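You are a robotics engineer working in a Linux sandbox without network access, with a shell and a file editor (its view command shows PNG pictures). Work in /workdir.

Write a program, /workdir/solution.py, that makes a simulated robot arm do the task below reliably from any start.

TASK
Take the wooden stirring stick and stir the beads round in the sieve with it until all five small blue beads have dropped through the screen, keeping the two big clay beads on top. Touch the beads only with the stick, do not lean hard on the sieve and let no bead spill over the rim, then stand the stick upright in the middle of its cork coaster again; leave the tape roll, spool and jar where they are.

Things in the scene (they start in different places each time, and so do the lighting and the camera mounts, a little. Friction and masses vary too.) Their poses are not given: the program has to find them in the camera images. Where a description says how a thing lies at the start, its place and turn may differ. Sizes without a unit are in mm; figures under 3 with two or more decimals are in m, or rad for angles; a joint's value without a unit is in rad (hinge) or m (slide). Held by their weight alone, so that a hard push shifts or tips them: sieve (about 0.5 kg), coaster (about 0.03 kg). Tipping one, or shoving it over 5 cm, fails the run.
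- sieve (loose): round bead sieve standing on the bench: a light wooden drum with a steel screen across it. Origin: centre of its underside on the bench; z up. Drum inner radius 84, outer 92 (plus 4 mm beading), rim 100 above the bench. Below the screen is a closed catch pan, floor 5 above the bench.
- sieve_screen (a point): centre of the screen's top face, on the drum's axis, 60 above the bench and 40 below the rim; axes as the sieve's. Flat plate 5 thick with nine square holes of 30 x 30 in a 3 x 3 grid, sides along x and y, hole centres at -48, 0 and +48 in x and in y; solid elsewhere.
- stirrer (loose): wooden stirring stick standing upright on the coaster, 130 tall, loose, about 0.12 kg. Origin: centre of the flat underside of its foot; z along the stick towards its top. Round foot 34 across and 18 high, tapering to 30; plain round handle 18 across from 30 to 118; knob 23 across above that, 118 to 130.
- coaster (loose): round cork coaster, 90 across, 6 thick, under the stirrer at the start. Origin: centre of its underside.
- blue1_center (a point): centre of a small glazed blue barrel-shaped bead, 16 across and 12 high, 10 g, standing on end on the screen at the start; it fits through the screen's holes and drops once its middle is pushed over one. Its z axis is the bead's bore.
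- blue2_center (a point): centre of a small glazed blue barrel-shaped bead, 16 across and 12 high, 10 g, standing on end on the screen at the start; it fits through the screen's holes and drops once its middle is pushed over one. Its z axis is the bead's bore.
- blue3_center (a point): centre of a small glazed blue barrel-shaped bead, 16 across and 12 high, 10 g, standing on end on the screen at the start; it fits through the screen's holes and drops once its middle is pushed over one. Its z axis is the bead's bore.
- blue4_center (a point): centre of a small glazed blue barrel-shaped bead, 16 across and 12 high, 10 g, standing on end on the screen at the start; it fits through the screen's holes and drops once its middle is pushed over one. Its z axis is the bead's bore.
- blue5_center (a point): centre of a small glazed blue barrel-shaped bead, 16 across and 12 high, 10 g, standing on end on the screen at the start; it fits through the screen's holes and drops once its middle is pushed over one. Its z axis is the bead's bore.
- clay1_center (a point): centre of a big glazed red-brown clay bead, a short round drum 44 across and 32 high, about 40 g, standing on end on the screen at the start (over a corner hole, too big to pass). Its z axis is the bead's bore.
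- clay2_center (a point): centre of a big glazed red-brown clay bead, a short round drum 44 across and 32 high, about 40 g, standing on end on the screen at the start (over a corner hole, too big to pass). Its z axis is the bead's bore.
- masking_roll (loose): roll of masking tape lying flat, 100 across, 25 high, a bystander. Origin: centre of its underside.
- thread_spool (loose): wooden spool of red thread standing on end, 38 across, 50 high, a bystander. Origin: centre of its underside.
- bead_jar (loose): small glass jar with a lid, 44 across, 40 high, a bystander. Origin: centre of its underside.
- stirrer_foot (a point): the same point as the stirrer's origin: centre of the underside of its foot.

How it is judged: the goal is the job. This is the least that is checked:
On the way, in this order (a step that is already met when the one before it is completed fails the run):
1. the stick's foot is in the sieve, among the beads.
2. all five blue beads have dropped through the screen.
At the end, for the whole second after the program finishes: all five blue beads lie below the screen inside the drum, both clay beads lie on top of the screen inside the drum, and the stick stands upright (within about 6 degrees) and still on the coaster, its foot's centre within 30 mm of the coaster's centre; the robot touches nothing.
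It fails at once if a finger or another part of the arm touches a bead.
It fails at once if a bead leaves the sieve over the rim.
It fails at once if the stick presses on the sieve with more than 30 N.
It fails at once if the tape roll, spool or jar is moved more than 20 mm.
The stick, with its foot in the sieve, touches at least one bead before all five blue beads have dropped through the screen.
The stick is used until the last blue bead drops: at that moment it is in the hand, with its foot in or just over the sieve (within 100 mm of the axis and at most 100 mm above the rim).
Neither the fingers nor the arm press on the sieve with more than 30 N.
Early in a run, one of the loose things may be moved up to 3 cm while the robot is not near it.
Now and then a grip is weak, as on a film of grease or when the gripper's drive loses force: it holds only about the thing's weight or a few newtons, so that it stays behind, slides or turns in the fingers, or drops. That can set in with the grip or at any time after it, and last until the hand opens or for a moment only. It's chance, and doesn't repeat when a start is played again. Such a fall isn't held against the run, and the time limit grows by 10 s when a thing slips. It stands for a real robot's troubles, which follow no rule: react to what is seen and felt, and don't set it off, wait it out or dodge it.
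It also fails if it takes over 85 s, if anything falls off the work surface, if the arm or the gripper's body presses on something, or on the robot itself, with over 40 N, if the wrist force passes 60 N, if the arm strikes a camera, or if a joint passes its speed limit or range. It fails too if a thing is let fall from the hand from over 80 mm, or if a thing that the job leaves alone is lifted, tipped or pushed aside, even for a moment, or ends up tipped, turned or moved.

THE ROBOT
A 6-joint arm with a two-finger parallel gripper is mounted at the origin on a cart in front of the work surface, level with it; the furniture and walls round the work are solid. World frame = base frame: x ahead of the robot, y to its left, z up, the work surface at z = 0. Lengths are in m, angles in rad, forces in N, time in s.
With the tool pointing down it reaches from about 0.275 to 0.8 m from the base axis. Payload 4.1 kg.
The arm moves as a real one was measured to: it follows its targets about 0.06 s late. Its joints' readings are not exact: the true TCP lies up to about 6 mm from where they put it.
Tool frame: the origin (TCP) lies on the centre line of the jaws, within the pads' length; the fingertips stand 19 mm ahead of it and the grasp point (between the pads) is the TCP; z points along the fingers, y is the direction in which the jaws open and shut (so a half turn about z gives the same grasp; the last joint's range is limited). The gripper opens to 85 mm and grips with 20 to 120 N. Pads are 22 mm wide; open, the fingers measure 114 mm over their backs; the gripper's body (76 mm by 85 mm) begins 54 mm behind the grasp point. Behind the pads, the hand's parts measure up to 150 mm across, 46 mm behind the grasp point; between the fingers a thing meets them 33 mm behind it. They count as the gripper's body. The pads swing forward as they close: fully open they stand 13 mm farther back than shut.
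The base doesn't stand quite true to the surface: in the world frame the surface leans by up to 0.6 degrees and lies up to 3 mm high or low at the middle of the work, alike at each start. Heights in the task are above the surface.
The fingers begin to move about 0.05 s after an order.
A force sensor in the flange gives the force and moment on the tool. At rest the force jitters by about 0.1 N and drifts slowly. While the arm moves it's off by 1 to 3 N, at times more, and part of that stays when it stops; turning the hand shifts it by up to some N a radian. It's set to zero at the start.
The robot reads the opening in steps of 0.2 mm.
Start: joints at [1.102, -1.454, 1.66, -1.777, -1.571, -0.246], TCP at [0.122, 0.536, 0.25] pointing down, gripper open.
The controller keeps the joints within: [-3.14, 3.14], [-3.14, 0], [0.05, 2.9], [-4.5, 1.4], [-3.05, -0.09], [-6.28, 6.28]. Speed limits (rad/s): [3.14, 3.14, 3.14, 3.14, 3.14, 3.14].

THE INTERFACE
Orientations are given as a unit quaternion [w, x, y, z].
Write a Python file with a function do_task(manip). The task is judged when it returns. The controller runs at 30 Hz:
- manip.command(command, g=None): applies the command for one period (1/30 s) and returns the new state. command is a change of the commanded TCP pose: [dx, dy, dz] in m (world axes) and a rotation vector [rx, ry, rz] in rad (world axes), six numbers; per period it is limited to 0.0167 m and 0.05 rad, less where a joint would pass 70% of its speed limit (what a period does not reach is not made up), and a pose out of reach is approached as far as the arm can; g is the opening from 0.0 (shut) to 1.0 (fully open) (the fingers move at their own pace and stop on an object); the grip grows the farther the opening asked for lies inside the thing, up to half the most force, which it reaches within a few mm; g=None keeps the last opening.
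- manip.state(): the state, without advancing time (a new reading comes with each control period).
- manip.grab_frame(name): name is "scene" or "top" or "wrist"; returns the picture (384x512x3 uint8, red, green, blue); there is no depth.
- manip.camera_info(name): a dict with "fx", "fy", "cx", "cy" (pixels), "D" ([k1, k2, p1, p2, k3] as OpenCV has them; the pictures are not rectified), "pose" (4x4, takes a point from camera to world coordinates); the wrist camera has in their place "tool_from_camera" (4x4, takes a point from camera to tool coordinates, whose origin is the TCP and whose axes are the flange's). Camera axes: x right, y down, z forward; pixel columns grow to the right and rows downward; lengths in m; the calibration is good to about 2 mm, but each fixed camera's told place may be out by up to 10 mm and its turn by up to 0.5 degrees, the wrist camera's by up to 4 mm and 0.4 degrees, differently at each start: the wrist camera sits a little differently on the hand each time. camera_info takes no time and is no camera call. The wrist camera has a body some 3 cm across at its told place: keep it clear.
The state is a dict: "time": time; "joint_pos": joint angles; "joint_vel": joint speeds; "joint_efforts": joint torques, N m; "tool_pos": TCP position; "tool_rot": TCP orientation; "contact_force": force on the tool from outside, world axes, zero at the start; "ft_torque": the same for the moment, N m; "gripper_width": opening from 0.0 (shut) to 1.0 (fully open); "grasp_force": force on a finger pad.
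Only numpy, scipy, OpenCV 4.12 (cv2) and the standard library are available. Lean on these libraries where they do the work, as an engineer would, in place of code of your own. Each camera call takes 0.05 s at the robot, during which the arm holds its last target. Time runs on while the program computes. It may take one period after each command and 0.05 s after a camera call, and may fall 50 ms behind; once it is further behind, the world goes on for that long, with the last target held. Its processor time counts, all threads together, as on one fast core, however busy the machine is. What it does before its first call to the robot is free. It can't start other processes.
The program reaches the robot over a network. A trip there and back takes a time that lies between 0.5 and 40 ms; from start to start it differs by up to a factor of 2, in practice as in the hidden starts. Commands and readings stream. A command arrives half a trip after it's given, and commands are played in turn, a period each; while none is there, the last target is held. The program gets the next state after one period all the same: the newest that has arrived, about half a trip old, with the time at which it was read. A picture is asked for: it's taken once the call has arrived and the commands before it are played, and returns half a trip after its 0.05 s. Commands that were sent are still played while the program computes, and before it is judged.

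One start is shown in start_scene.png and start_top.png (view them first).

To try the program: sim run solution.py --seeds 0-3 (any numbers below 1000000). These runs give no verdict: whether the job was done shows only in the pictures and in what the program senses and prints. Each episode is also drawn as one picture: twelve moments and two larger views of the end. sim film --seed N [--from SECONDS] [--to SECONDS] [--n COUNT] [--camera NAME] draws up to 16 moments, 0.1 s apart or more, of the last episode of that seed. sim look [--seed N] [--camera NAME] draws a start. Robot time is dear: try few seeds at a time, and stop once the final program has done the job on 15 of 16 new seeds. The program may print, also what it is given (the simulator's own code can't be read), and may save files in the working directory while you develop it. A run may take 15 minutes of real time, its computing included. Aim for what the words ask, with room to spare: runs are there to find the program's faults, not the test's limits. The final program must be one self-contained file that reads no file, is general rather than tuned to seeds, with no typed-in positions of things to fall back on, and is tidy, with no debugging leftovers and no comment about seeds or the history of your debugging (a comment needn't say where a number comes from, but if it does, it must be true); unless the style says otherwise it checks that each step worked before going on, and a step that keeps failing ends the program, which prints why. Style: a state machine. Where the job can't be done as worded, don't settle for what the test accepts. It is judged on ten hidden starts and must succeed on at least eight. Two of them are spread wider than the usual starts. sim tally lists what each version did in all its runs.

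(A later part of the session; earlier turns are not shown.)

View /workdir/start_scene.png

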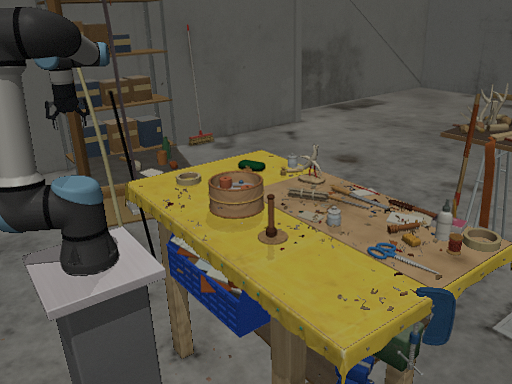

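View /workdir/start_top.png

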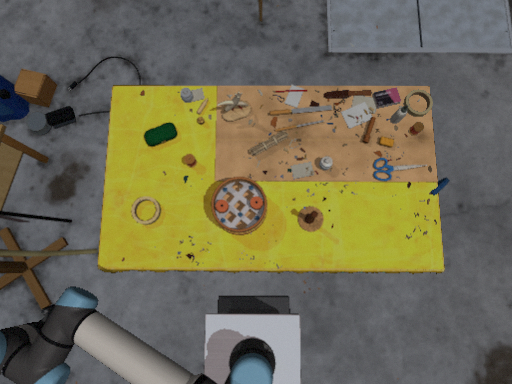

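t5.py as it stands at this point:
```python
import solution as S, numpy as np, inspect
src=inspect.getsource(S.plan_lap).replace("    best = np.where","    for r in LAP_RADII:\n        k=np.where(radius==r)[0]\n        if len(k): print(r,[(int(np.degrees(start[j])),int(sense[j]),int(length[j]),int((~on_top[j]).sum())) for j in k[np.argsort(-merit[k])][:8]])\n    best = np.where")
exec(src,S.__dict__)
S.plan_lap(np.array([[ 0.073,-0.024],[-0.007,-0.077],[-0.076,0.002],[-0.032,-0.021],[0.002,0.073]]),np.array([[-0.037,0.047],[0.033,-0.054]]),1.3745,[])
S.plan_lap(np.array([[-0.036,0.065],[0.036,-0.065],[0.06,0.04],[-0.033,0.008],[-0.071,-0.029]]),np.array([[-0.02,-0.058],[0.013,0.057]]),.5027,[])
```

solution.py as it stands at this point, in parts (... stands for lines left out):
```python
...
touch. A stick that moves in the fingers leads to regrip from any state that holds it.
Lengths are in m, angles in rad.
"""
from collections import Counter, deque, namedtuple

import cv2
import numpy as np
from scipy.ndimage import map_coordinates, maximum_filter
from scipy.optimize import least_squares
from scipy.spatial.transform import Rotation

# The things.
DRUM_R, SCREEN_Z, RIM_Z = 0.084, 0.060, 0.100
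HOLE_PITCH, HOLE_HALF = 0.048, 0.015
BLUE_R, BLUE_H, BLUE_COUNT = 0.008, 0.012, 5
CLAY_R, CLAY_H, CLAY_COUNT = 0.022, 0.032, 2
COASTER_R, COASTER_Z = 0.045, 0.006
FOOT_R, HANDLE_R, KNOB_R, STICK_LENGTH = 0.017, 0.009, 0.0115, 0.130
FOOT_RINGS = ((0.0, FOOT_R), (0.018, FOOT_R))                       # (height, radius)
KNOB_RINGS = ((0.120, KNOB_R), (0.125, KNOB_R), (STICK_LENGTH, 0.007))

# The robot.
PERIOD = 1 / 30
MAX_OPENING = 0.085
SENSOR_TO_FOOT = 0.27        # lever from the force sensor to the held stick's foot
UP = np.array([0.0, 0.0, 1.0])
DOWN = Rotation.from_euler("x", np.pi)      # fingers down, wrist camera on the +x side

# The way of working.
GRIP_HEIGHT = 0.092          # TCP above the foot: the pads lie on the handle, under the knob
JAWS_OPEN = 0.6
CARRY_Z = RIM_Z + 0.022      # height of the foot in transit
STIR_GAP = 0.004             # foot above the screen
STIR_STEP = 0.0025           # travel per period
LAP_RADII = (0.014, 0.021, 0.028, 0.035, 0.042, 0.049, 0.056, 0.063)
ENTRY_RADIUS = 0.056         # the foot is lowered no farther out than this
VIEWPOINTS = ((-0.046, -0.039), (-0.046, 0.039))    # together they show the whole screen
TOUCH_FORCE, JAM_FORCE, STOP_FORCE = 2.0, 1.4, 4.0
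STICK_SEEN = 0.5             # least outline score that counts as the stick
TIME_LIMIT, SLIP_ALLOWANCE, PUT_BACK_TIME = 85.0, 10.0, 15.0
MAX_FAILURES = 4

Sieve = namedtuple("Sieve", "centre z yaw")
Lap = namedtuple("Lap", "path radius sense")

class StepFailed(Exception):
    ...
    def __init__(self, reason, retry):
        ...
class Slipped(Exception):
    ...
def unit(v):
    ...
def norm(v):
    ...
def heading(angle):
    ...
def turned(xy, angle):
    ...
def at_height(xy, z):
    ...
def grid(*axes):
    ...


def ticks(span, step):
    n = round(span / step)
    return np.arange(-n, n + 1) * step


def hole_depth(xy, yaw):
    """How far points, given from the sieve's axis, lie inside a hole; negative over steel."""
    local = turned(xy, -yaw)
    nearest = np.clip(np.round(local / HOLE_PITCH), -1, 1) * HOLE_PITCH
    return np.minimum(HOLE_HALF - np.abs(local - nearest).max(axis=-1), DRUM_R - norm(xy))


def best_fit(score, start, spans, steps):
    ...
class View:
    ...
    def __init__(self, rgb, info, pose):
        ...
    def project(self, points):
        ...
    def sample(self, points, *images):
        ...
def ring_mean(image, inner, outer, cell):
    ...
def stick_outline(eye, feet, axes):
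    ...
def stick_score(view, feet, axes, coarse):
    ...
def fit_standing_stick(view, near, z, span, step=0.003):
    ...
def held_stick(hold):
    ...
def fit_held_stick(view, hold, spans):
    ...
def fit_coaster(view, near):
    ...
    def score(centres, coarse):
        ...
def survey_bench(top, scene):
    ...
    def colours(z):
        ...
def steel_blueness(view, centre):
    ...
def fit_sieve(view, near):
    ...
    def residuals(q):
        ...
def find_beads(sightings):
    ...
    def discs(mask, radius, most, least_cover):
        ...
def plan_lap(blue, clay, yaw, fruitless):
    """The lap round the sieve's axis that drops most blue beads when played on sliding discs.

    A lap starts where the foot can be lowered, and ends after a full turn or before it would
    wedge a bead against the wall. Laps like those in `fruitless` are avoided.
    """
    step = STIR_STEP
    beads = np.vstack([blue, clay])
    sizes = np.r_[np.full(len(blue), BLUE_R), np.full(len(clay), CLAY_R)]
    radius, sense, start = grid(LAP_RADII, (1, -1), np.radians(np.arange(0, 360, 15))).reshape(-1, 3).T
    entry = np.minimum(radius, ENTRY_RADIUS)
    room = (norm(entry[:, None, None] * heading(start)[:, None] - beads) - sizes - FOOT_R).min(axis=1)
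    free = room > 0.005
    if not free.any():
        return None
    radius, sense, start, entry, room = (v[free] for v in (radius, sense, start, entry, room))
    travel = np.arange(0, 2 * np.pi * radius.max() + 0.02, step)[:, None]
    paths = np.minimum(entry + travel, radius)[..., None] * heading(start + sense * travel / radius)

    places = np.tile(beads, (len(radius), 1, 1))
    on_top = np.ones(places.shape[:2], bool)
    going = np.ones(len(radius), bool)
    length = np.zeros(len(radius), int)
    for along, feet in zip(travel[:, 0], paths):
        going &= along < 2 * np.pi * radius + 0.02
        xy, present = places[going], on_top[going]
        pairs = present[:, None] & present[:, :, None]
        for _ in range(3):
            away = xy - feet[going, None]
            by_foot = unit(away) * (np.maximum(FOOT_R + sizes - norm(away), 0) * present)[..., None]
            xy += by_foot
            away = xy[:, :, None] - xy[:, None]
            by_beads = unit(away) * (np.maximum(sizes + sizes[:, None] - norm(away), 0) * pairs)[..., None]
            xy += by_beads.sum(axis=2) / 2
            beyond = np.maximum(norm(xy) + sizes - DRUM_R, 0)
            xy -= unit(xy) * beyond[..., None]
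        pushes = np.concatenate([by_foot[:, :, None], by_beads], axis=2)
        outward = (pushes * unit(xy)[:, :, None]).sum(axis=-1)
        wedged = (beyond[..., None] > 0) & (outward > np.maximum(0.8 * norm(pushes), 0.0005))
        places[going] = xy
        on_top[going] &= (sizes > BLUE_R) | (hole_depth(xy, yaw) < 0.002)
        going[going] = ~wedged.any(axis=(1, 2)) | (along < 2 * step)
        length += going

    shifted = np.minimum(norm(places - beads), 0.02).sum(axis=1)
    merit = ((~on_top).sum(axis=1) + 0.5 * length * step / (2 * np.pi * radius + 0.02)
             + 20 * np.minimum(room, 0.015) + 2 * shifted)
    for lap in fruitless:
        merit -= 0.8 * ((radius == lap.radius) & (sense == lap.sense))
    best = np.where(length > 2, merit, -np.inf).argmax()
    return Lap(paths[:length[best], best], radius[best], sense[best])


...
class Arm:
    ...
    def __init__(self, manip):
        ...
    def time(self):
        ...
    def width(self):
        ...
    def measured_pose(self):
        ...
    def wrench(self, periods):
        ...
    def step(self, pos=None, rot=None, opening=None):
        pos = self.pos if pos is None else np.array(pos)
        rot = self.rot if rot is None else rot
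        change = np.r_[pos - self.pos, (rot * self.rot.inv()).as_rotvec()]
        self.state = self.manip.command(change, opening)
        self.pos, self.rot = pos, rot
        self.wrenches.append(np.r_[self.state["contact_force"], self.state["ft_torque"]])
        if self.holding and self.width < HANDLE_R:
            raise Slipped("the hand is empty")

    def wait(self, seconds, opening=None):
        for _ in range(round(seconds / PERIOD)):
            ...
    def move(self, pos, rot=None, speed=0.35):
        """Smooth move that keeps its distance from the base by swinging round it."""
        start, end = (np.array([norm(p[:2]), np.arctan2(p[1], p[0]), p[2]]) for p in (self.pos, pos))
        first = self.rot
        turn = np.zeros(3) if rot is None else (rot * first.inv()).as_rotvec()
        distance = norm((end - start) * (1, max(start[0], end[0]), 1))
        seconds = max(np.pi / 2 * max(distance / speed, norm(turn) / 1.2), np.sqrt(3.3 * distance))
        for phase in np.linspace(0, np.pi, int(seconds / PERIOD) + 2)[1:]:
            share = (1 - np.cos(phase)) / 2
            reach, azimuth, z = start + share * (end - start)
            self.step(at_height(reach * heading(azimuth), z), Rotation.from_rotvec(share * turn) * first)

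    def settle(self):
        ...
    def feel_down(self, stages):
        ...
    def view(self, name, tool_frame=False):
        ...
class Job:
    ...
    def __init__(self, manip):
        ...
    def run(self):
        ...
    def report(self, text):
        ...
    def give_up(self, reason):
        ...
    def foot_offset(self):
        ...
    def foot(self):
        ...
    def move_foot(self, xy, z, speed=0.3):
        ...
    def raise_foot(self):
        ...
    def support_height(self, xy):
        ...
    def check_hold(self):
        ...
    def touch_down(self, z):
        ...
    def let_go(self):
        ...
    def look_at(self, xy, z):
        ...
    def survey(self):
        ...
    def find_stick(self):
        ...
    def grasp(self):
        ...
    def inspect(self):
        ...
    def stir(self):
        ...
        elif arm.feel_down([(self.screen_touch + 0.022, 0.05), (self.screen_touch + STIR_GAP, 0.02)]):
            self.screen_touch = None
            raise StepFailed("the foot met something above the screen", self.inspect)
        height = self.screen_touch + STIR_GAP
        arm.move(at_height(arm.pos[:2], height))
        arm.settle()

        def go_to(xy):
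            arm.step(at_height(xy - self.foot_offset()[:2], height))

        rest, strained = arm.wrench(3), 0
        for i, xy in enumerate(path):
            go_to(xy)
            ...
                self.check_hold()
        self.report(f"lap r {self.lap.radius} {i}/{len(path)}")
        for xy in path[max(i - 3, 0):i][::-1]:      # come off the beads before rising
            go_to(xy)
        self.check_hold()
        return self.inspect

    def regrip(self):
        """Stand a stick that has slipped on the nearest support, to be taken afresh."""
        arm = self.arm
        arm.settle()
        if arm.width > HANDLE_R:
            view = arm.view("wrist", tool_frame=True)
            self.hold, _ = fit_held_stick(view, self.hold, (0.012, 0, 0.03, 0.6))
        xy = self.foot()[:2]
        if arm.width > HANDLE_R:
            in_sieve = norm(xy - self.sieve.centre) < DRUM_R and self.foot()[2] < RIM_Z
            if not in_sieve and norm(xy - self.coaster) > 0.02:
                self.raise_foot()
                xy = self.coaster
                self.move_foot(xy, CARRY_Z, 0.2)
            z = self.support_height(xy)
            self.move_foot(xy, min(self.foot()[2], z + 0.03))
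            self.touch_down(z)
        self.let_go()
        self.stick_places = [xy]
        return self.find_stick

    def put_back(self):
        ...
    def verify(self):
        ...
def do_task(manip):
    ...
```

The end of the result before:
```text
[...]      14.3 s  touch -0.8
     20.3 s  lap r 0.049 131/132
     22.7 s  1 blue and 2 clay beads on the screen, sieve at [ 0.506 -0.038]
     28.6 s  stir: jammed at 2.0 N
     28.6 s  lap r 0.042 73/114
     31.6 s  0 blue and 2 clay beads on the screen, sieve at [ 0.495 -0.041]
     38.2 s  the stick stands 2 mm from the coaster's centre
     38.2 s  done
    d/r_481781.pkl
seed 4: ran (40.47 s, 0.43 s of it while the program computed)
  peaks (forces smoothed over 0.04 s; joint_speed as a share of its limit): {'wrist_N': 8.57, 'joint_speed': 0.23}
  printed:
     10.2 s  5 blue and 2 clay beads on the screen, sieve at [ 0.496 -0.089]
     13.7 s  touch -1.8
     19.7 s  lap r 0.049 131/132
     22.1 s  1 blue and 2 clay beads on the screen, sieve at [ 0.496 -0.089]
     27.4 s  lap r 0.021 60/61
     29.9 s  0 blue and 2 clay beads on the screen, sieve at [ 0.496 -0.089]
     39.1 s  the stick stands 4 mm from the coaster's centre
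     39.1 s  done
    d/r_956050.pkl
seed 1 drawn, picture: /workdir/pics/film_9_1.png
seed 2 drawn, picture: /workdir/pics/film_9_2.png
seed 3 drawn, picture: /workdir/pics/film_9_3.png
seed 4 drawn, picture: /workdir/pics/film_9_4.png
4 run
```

```bash
cd /workdir; cat > plot.py <<'E'
import sys,pickle,numpy as np,cv2
rows=[]
for f in sys.argv[1:]:
    S,L=pickle.load(open(f,'rb')); im=np.full((300,1600,3),255,np.uint8); T=max(L[-1,0],40)
    k=np.argmin(abs(L[:,0]-11)); tq=L[:,7:9]-np.median(L[k:k+40,7:9],0)
    def pl(y,c): cv2.polylines(im,[np.int32(np.c_[L[:,0]/T*1600,280-y])],False,c)
    for n in range(5): cv2.line(im,(0,280-60*n),(1600,280-60*n),(210,210,210))
    for t in range(0,int(T),5): cv2.putText(im,str(t),(int(t/T*1600),295),0,.4,0)
    pl(np.linalg.norm(tq,axis=1)/.27*60,(0,0,255)); pl(L[:,3]*1000,(255,0,0)); pl(L[:,11]*3,(0,150,0)); pl(200+10*L[:,6],(0,0,0)); pl(L[:,10]*250,(200,0,200))
    rows.append(im)
cv2.imwrite('m.png',np.vstack(rows))
E
python3 plot.py d/r_627980.pkl d/r_447533.pkl d/r_481781.pkl d/r_956050.pkl
```

View /workdir/m.png

View /workdir/pics/film_9_4.png

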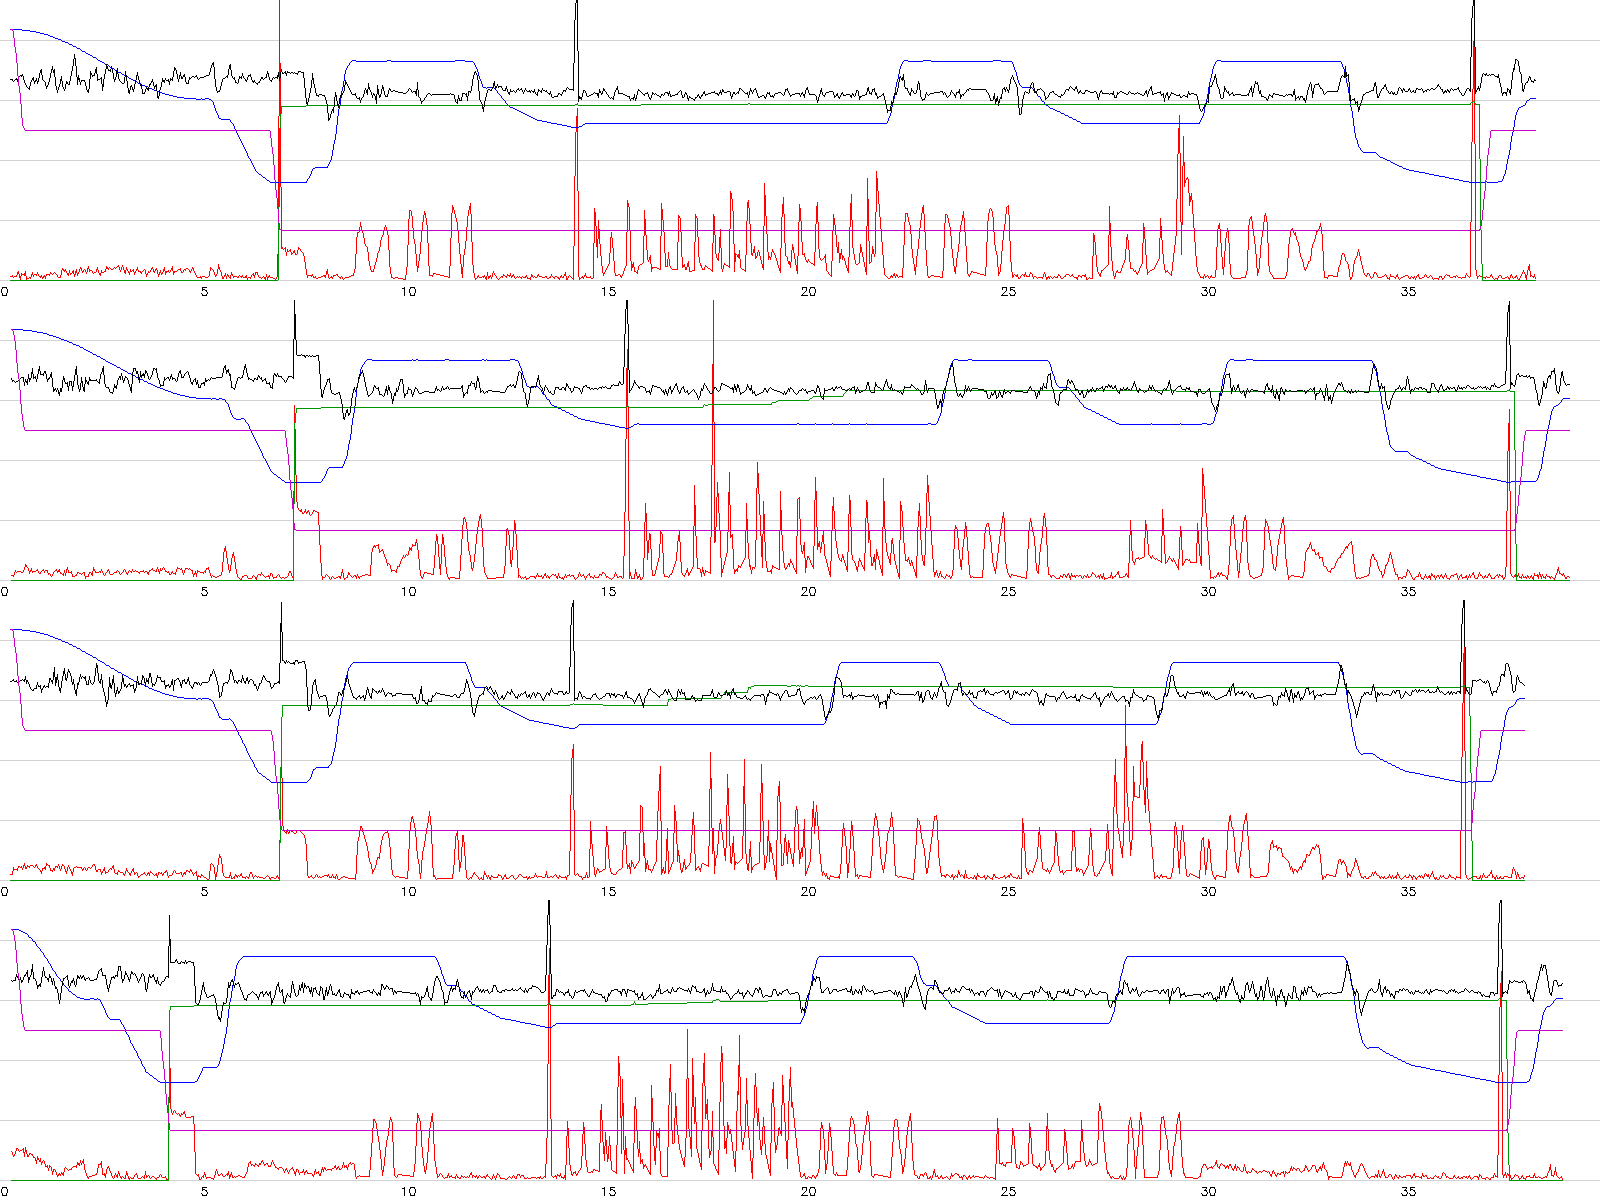

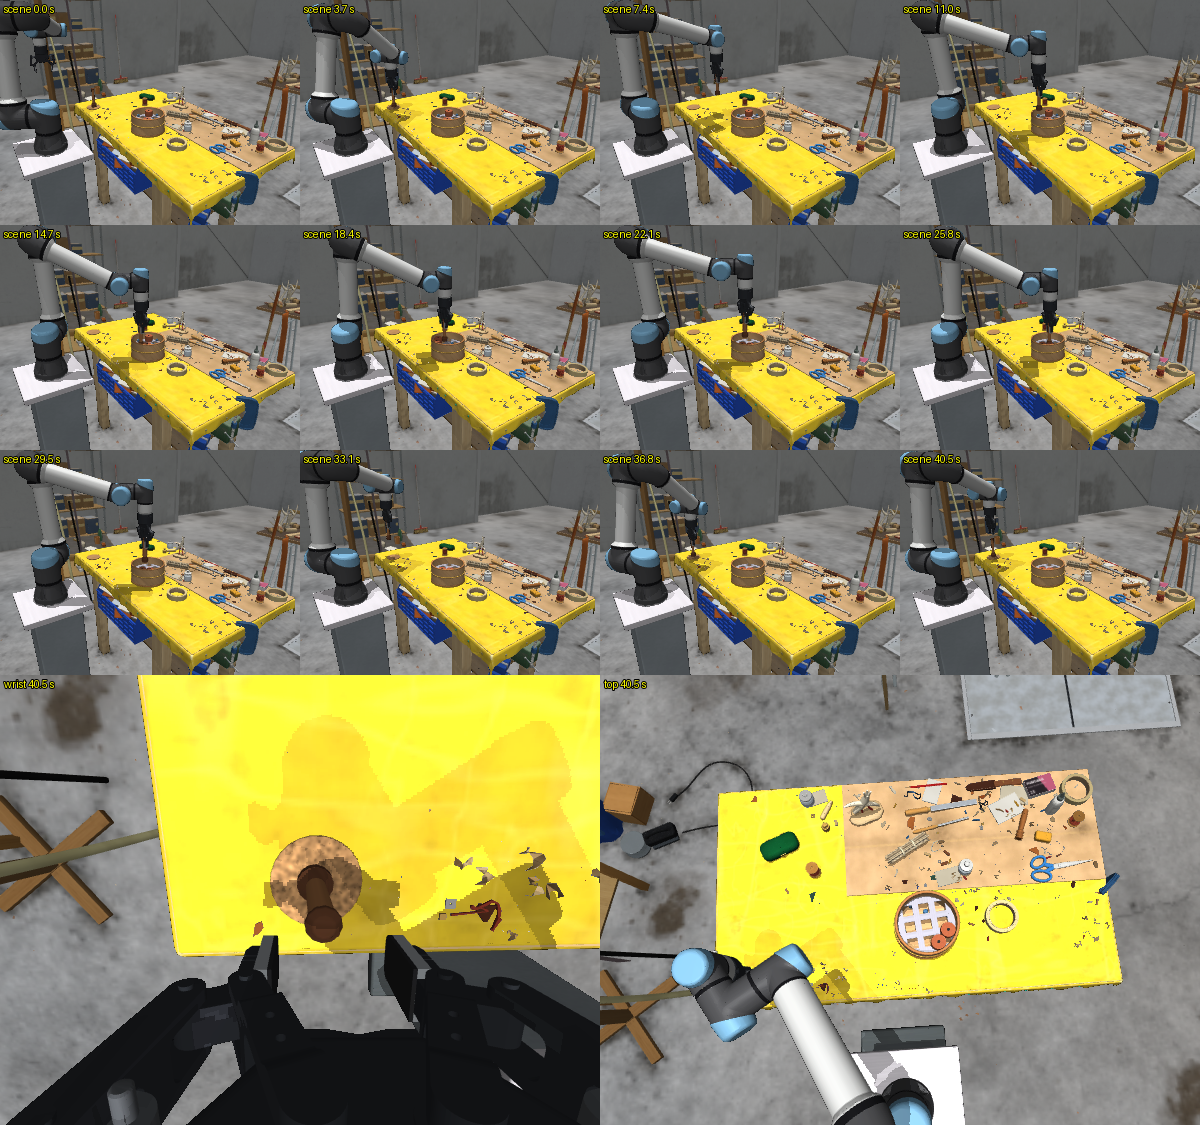

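```bash
cd /workdir; python3 - <<'E'
s=open('solution.py').read()
s=s.replace("np.maximum(0.8 * norm(pushes), 0.0005)","np.maximum(0.7 * norm(pushes), 0.0005)")
a=s.index("        def go_to(xy):"); b=s.index("    def regrip")
s=s[:a]+'''        # The lap is run in eased strokes, with a look at the hold after each.
        along = np.arange(len(path)) * PATH_STEP
        route = make_interp_spline(along, path, k=1)
        done, jammed = 0.0, False
        rest = arm.wrench(3)
        for end in np.linspace(0, along[-1], int(along[-1] / STROKE) + 2)[1:]:
            strained = 0
            for done in done + (end - done) * eased((end - done) / STIR_SPEED):
                arm.step(at_height(route(done) - self.foot_offset()[:2], height))
                load = arm.wrench(1) - rest
                sideways = norm(load[3:5]) / SENSOR_TO_FOOT
                strained = strained + 1 if sideways > JAM_FORCE else 0
                jammed = strained > 2 or norm(load[:3]) > STOP_FORCE
                if jammed or (arm.wrench(5) - rest)[2] > STICK_WEIGHT:
                    break
            if jammed:
                self.report(f"stir: jammed at {sideways:.1f} N")
                break
            self.check_hold()
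        self.report(f"lap r {self.lap.radius} {done:.3f}/{along[-1]:.3f}")
        back = max(done - 0.008, 0)       # come off the beads before rising
        arm.move(at_height(route(back) - self.foot_offset()[:2], height))
        self.check_hold()
        return self.inspect

'''+s[b:]
s=s.replace("STIR_STEP = 0.0025           # travel per period\n","STIR_SPEED, STROKE, PATH_STEP = 0.06, 0.065, 0.0025\n").replace("step = STIR_STEP","step = PATH_STEP")
s=s.replace("from scipy.ndimage","from scipy.interpolate import make_interp_spline\nfrom scipy.ndimage")
s=s.replace("2.0, 1.4, 4.0","2.0, 1.4, 6.0")
s=s.replace("FOOT_RINGS = (","STICK_WEIGHT = 1.2\nFOOT_RINGS = (")
s=s.replace('''        for phase in np.linspace(0, np.pi, int(seconds / PERIOD) + 2)[1:]:
            share = (1 - np.cos(phase)) / 2
''','''        for share in eased(seconds):
''')
s=s.replace('''def hole_depth''','''def eased(seconds):
    """Shares of a move, one per period, that start and stop gently."""
    return (1 - np.cos(np.linspace(0, np.pi, int(seconds / PERIOD) + 2)[1:])) / 2


def hole_depth''')
s=s.replace('''            raise Slipped("the hand is empty")
''','''            raise Slipped("the hand is empty")
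        if self.holding and self.state["grasp_force"] < WEAK_GRIP:
            raise Slipped("the grip has gone weak")
''').replace("STICK_SEEN = 0.5","WEAK_GRIP = 15.0\nSTICK_SEEN = 0.5")
open('solution.py','w').write(s)
E
python3 t5.py | grep -E "^0.0(42|49|63)"; cat solution.py rec.txt > dev.py; sim run dev.py --seeds 23-28 | grep -v drawn
```

```text
0.042 [(14, 1, 24, 0), (0, 1, 28, 0), (59, -1, 25, 0), (29, 1, 19, 0), (45, -1, 20, 0), (45, 1, 15, 0), (29, -1, 16, 0), (59, 1, 11, 0)]
0.049 [(255, -1, 132, 3), (255, 1, 77, 3), (14, 1, 48, 1), (45, -1, 46, 1), (29, 1, 43, 1), (29, -1, 41, 1), (59, -1, 51, 1), (45, 1, 38, 1)]
0.063 [(59, -1, 40, 1), (45, -1, 33, 0), (14, 1, 34, 0), (29, -1, 26, 0), (29, 1, 27, 0), (14, -1, 20, 0), (45, 1, 20, 0), (59, 1, 14, 0)]
0.042 [(330, 1, 22, 0), (0, -1, 22, 0), (345, 1, 18, 0), (345, -1, 18, 0), (0, 1, 14, 0), (330, -1, 13, 0), (315, 1, 27, 0), (14, -1, 27, 0)]
0.049 [(330, 1, 51, 1), (0, -1, 50, 1), (345, 1, 46, 1), (345, -1, 45, 1), (0, 1, 41, 1), (330, -1, 40, 1), (315, 1, 56, 1), (14, -1, 55, 1)]
0.063 [(0, -1, 34, 0), (345, -1, 28, 0), (345, 1, 25, 0), (330, 1, 31, 0), (330, -1, 21, 0), (0, 1, 18, 0)]
seed 23: ran (36.93 s, 0.51 s of it while the program computed)
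  peaks (forces smoothed over 0.04 s; joint_speed as a share of its limit): {'wrist_N': 11.49, 'joint_speed': 0.25}
  printed:
      8.8 s  5 blue and 2 clay beads on the screen, sieve at [0.502 0.013]
     12.2 s  touch -1.2
     18.7 s  lap r 0.049 0.328/0.328
     21.1 s  1 blue and 2 clay beads on the screen, sieve at [0.502 0.013]
     26.6 s  lap r 0.021 0.150/0.150
     29.1 s  0 blue and 2 clay beads on the screen, sieve at [0.502 0.013]
     35.6 s  the stick stands 1 mm from the coaster's centre
     35.6 s  done
    d/r_081075.pkl
seed 24: ran (74.41 s, 0.76 s of it while the program computed)
  peaks (forces smoothed over 0.04 s; joint_speed as a share of its limit): {'wrist_N': 6.86, 'joint_speed': 0.25}
  printed:
     11.3 s  5 blue and 2 clay beads on the screen, sieve at [0.506 0.043]
     15.7 s  touch -8.8
     17.0 s  stir: jammed at 1.4 N
     17.0 s  lap r 0.049 0.056/0.113
     19.7 s  5 blue and 2 clay beads on the screen, sieve at [0.507 0.043]
     25.0 s  lap r 0.049 0.122/0.122
     27.5 s  4 blue and 2 clay beads on the screen, sieve at [0.507 0.043]
     38.1 s  lap r 0.063 0.415/0.415
     40.9 s  1 blue and 2 clay beads on the screen, sieve at [0.51  0.044]
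     46.5 s  lap r 0.035 0.133/0.133
     49.0 s  0 blue and 2 clay beads on the screen, sieve at [0.51  0.044]
     55.5 s  put_back: the foot did not land on the coaster
     61.4 s  put_back: the foot did not land on the coaster
     67.2 s  put_back: the foot did not land on the coaster
     73.1 s  put_back: the foot did not land on the coaster
     73.1 s  stopped: put_back keeps failing: the foot did not land on the coaster
    d/r_672826.pkl
seed 25: ran (47.79 s, 0.53 s of it while the program computed)
  peaks (forces smoothed over 0.04 s; joint_speed as a share of its limit): {'wrist_N': 6.56, 'joint_speed': 0.21}
  printed:
      9.9 s  5 blue and 2 clay beads on the screen, sieve at [ 0.513 -0.072]
     13.1 s  touch 1.3
     15.6 s  lap r 0.049 0.115/0.115
     18.2 s  4 blue and 2 clay beads on the screen, sieve at [ 0.513 -0.072]
     28.4 s  lap r 0.063 0.415/0.415
     31.0 s  1 blue and 2 clay beads on the screen, sieve at [ 0.513 -0.072]
     36.1 s  lap r 0.035 0.130/0.130
     38.6 s  0 blue and 2 clay beads on the screen, sieve at [ 0.514 -0.072]
     46.5 s  the stick stands 2 mm from the coaster's centre
     46.5 s  done
    d/r_133581.pkl
seed 26: ran (37.88 s, 0.47 s of it while the program computed)
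  peaks (forces smoothed over 0.04 s; joint_speed as a share of its limit): {'wrist_N': 7.02, 'joint_speed': 0.25}
  printed:
      9.1 s  5 blue and 2 clay beads on the screen, sieve at [ 0.487 -0.076]
     12.5 s  touch -2.5
     18.9 s  lap r 0.049 0.328/0.328
     21.3 s  1 blue and 2 clay beads on the screen, sieve at [ 0.487 -0.076]
     26.9 s  lap r 0.021 0.150/0.150
     29.3 s  0 blue and 2 clay beads on the screen, sieve at [ 0.487 -0.076]
     36.6 s  the stick stands 2 mm from the coaster's centre
     36.6 s  done
    d/r_637773.pkl
seed 27: ran (49.82 s, 0.61 s of it while the program computed)
  peaks (forces smoothed over 0.04 s; joint_speed as a share of its limit): {'wrist_N': 7.83, 'joint_speed': 0.21}
  printed:
      9.8 s  5 blue and 2 clay beads on the screen, sieve at [0.514 0.006]
     13.7 s  touch -3.6
     16.1 s  lap r 0.049 0.113/0.113
     18.4 s  4 blue and 2 clay beads on the screen, sieve at [0.514 0.006]
     29.0 s  lap r 0.063 0.415/0.415
     31.6 s  1 blue and 2 clay beads on the screen, sieve at [0.514 0.006]
     37.4 s  lap r 0.042 0.155/0.155
     39.8 s  0 blue and 2 clay beads on the screen, sieve at [0.514 0.006]
     48.5 s  the stick stands 3 mm from the coaster's centre
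     48.5 s  done
    d/r_203646.pkl
seed 28: ran (67.67 s, 0.97 s of it while the program computed)
  peaks (forces smoothed over 0.04 s; joint_speed as a share of its limit): {'wrist_N': 8.22, 'joint_speed': 0.2}
  printed:
      6.0 s  grasp: the stick has moved in the fingers (-5.0 mm, -0.9 degrees, outline 0.74)
     18.0 s  5 blue and 2 clay beads on the screen, sieve at [ 0.508 -0.07 ]
     22.1 s  touch -7.1
     28.6 s  lap r 0.049 0.328/0.328
     31.1 s  1 blue and 2 clay beads on the screen, sieve at [ 0.508 -0.07 ]
     36.7 s  lap r 0.021 0.150/0.150
     38.2 s  inspect: the stick has moved in the fingers (-3.5 mm, -0.9 degrees, outline 0.76)
     57.0 s  0 blue and 2 clay beads on the screen, sieve at [ 0.508 -0.07 ]
     66.3 s  the stick stands 4 mm from the coaster's centre
     66.3 s  done
    d/r_361008.pkl
6 run
```

```bash
cd /workdir; cat > t6.py <<'E'
from solution import *
import pickle,sys
np.set_printoptions(precision=4,suppress=True)
ims=[]
for f in sys.argv[1:]:
    S,L=pickle.load(open(f,'rb')); S=[s for s in S if s['name']=='wrist' and s['st']['gripper_width']<.3]
    row=[]
    for s in S[:3]+S[-2:]:
        v=View(s['rgb'],s['info'],s['info']['tool_from_camera'])
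        h,sc=fit_held_stick(v,(0,0,.092,0),(.009,.006,.012,0)); print(f,round(s['st']['time'],1),h,sc,s['st']['gripper_width']*85,s['st']['grasp_force'])
        F,A=held_stick(h); P,_=stick_outline(v.eye,F[None],A)
        im=cv2.resize(s['rgb'][...,::-1],None,fx=2.5,fy=2.5,interpolation=cv2.INTER_CUBIC); im=(255*(im/255)**.55).astype(np.uint8)
        for p in v.project(P[0]): cv2.circle(im,tuple(np.int32(p*2.5+1)),1,(0,255,0),-1)
        row.append(im[400:900,580:900])
    ims.append(np.hstack(row))
cv2.imwrite('m.png',np.vstack(ims))
E
python3 t6.py d/r_672826.pkl d/r_361008.pkl d/r_133581.pkl; cp m.png m2.png; python3 plot.py d/r_672826.pkl d/r_361008.pkl d/r_133581.pkl
```

View /workdir/m2.png

View /workdir/m.png

```text
d/r_672826.pkl 7.5 [-0.0034 -0.0011  0.106   0.    ] 0.7509589791297913 16.872599531615926 57.3226745739521
d/r_672826.pkl 8.0 [-0.0026 -0.0015  0.105   0.    ] 0.7385057806968689 16.71036299765808 57.36405408679275
d/r_672826.pkl 8.8 [-0.003  -0.0011  0.106   0.    ] 0.7579264044761658 16.71036299765808 57.37036816091859
d/r_672826.pkl 68.7 [-0.0038 -0.0015  0.1015  0.    ] 0.7759853601455688 16.71036299765808 57.984097155276686
d/r_672826.pkl 69.3 [-0.0034 -0.0019  0.101   0.    ] 0.753228485584259 16.71036299765808 57.987305091228336
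d/r_361008.pkl 5.5 [-0.0026 -0.0004  0.103   0.    ] 0.7522368431091309 16.548126463700235 57.448956866262506
d/r_361008.pkl 6.0 [-0.0019 -0.0004  0.1015  0.    ] 0.7471321821212769 16.548126463700235 57.534656439161154
d/r_361008.pkl 6.3 [-0.0019 -0.0004  0.1015  0.    ] 0.746623158454895 16.548126463700235 57.535878748799405
d/r_361008.pkl 60.8 [-0.003   0.0004  0.103   0.    ] 0.774969220161438 16.548126463700235 57.63922547412221
d/r_361008.pkl 61.4 [-0.0015 -0.0004  0.101   0.    ] 0.7655450701713562 16.548126463700235 57.64254569920013
d/r_133581.pkl 4.8 [-0.0011 -0.0015  0.095   0.    ] 0.8373627066612244 16.872599531615926 57.94726163192536
d/r_133581.pkl 5.3 [-0.0015 -0.0015  0.0955  0.    ] 0.8288463950157166 16.872599531615926 57.9830785933882
d/r_133581.pkl 6.0 [-0.0026 -0.0015  0.0965  0.    ] 0.8864308595657349 16.872599531615926 57.99235829268582
d/r_133581.pkl 41.7 [-0.0026 -0.0015  0.097   0.    ] 0.8794967532157898 16.71036299765808 61.60859815659933
d/r_133581.pkl 42.4 [-0.0019 -0.0015  0.0955  0.    ] 0.8488301634788513 16.71036299765808 61.61030668619787
```

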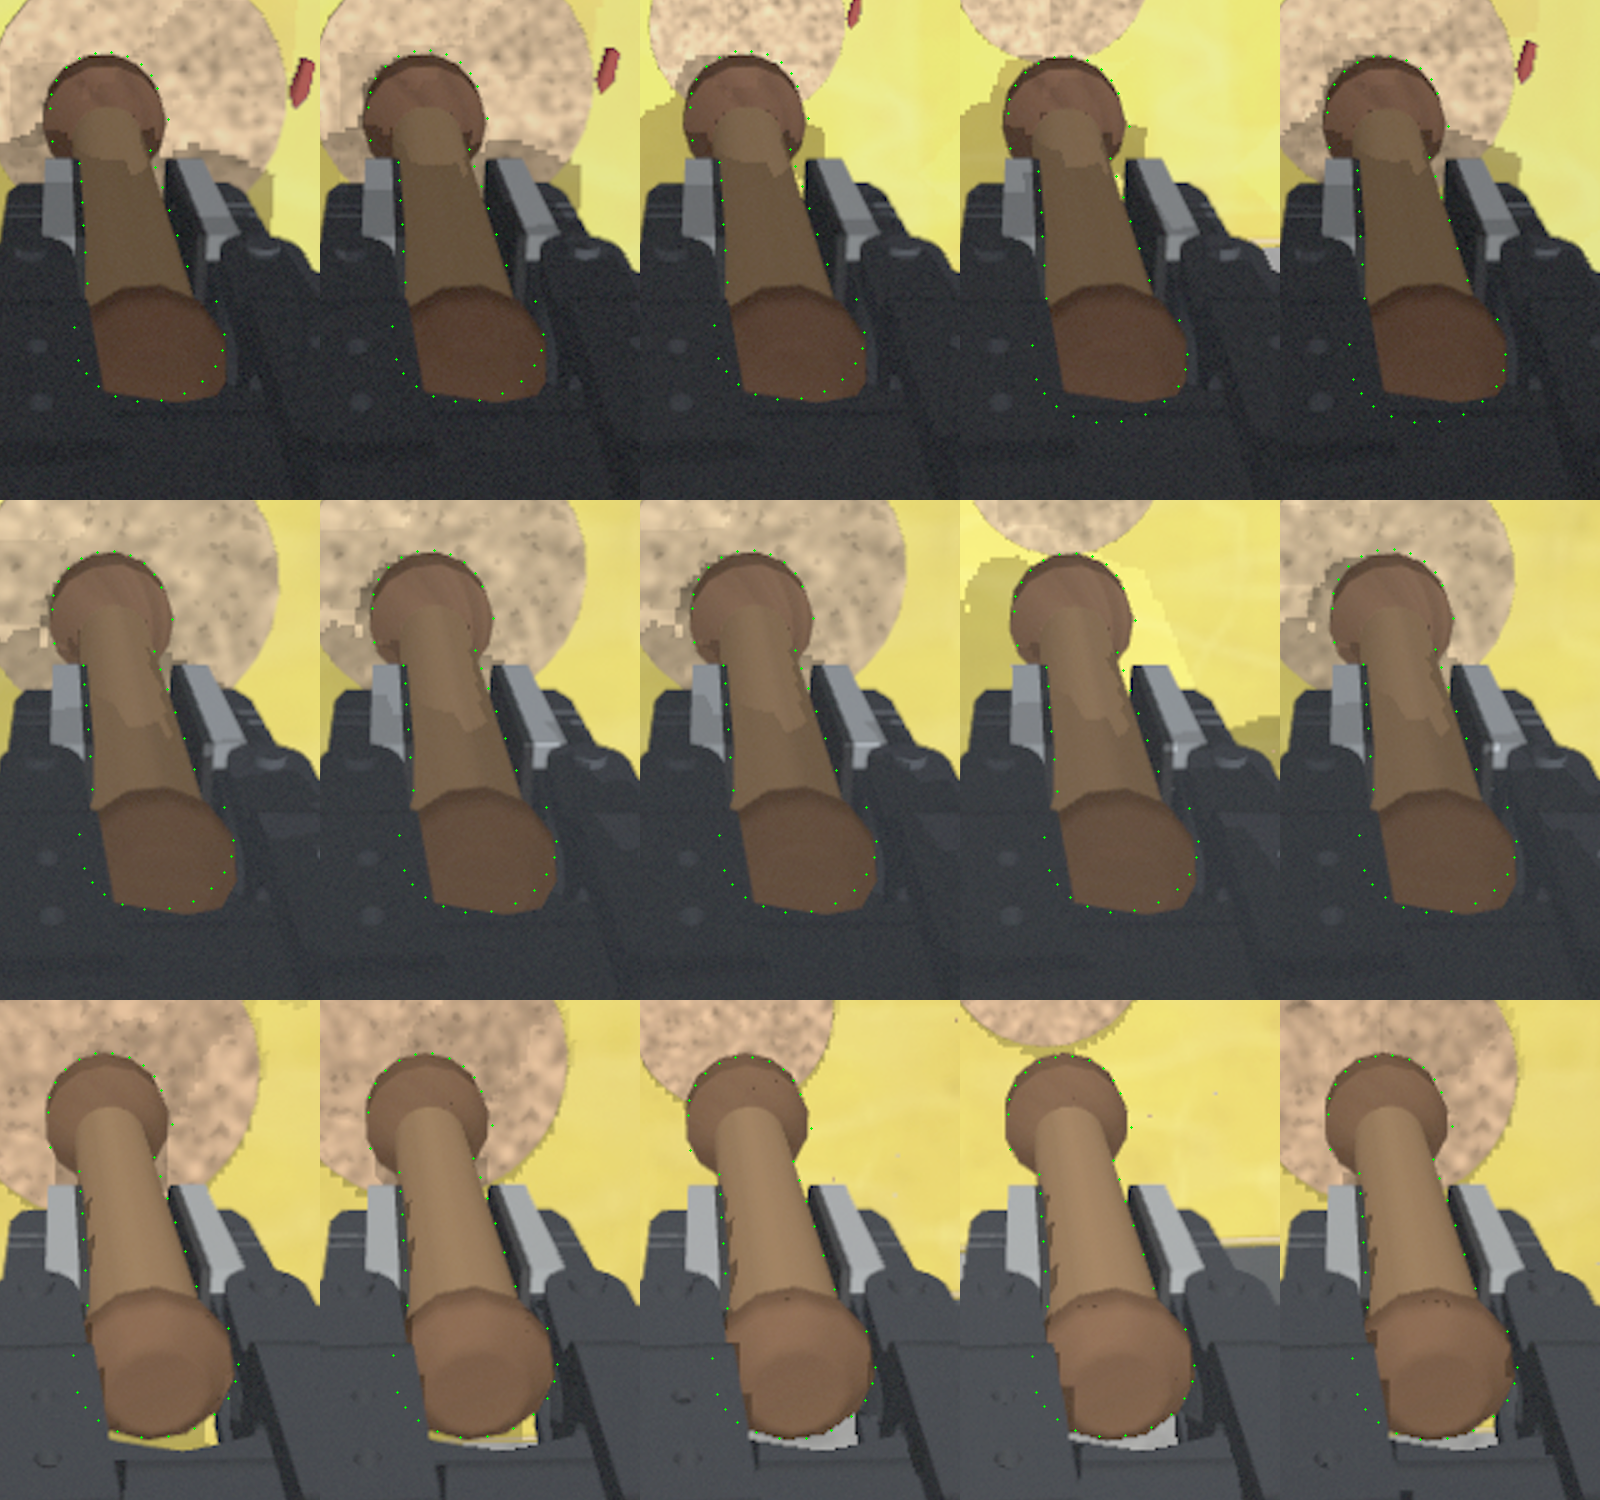

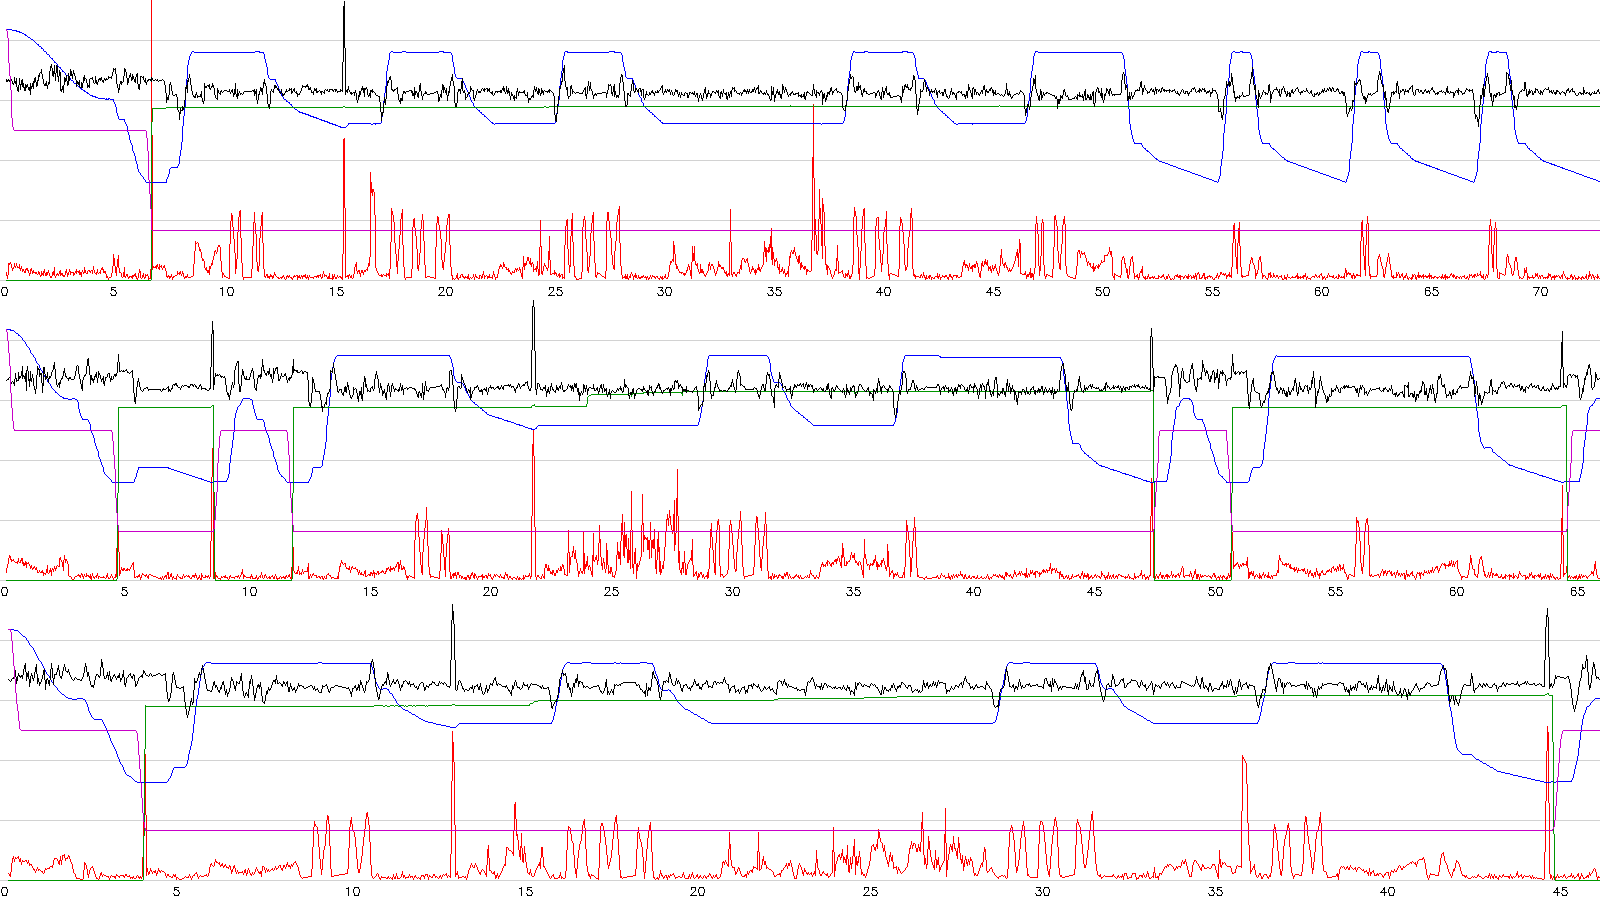

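```bash
cd /workdir; cat > t7.py <<'E'
from solution import *
import pickle,sys,glob
cols=[]
for f in sorted(glob.glob('d/r_*.pkl')):
    S,L=pickle.load(open(f,'rb')); S=[s for s in S if s['name']=='wrist' and s['st']['gripper_width']<.3]
    s=S[12]; v=View(s['rgb'],s['info'],s['info']['tool_from_camera'])
    cm=lambda a:cv2.applyColorMap(np.uint8(np.clip(a,0,255)),cv2.COLORMAP_TURBO)
    cols.append(np.vstack([cv2.resize(i[160:360,255:355],None,fx=1.6,fy=1.6) for i in (s['rgb'][...,::-1],cm(v.redness*800),cm(-v.blueness*450),cm((v.redness+.45*v.blueness)*1500+80))]))
cv2.imwrite('m.png',np.hstack(cols))
E
python3 t7.py
```

View /workdir/m.png

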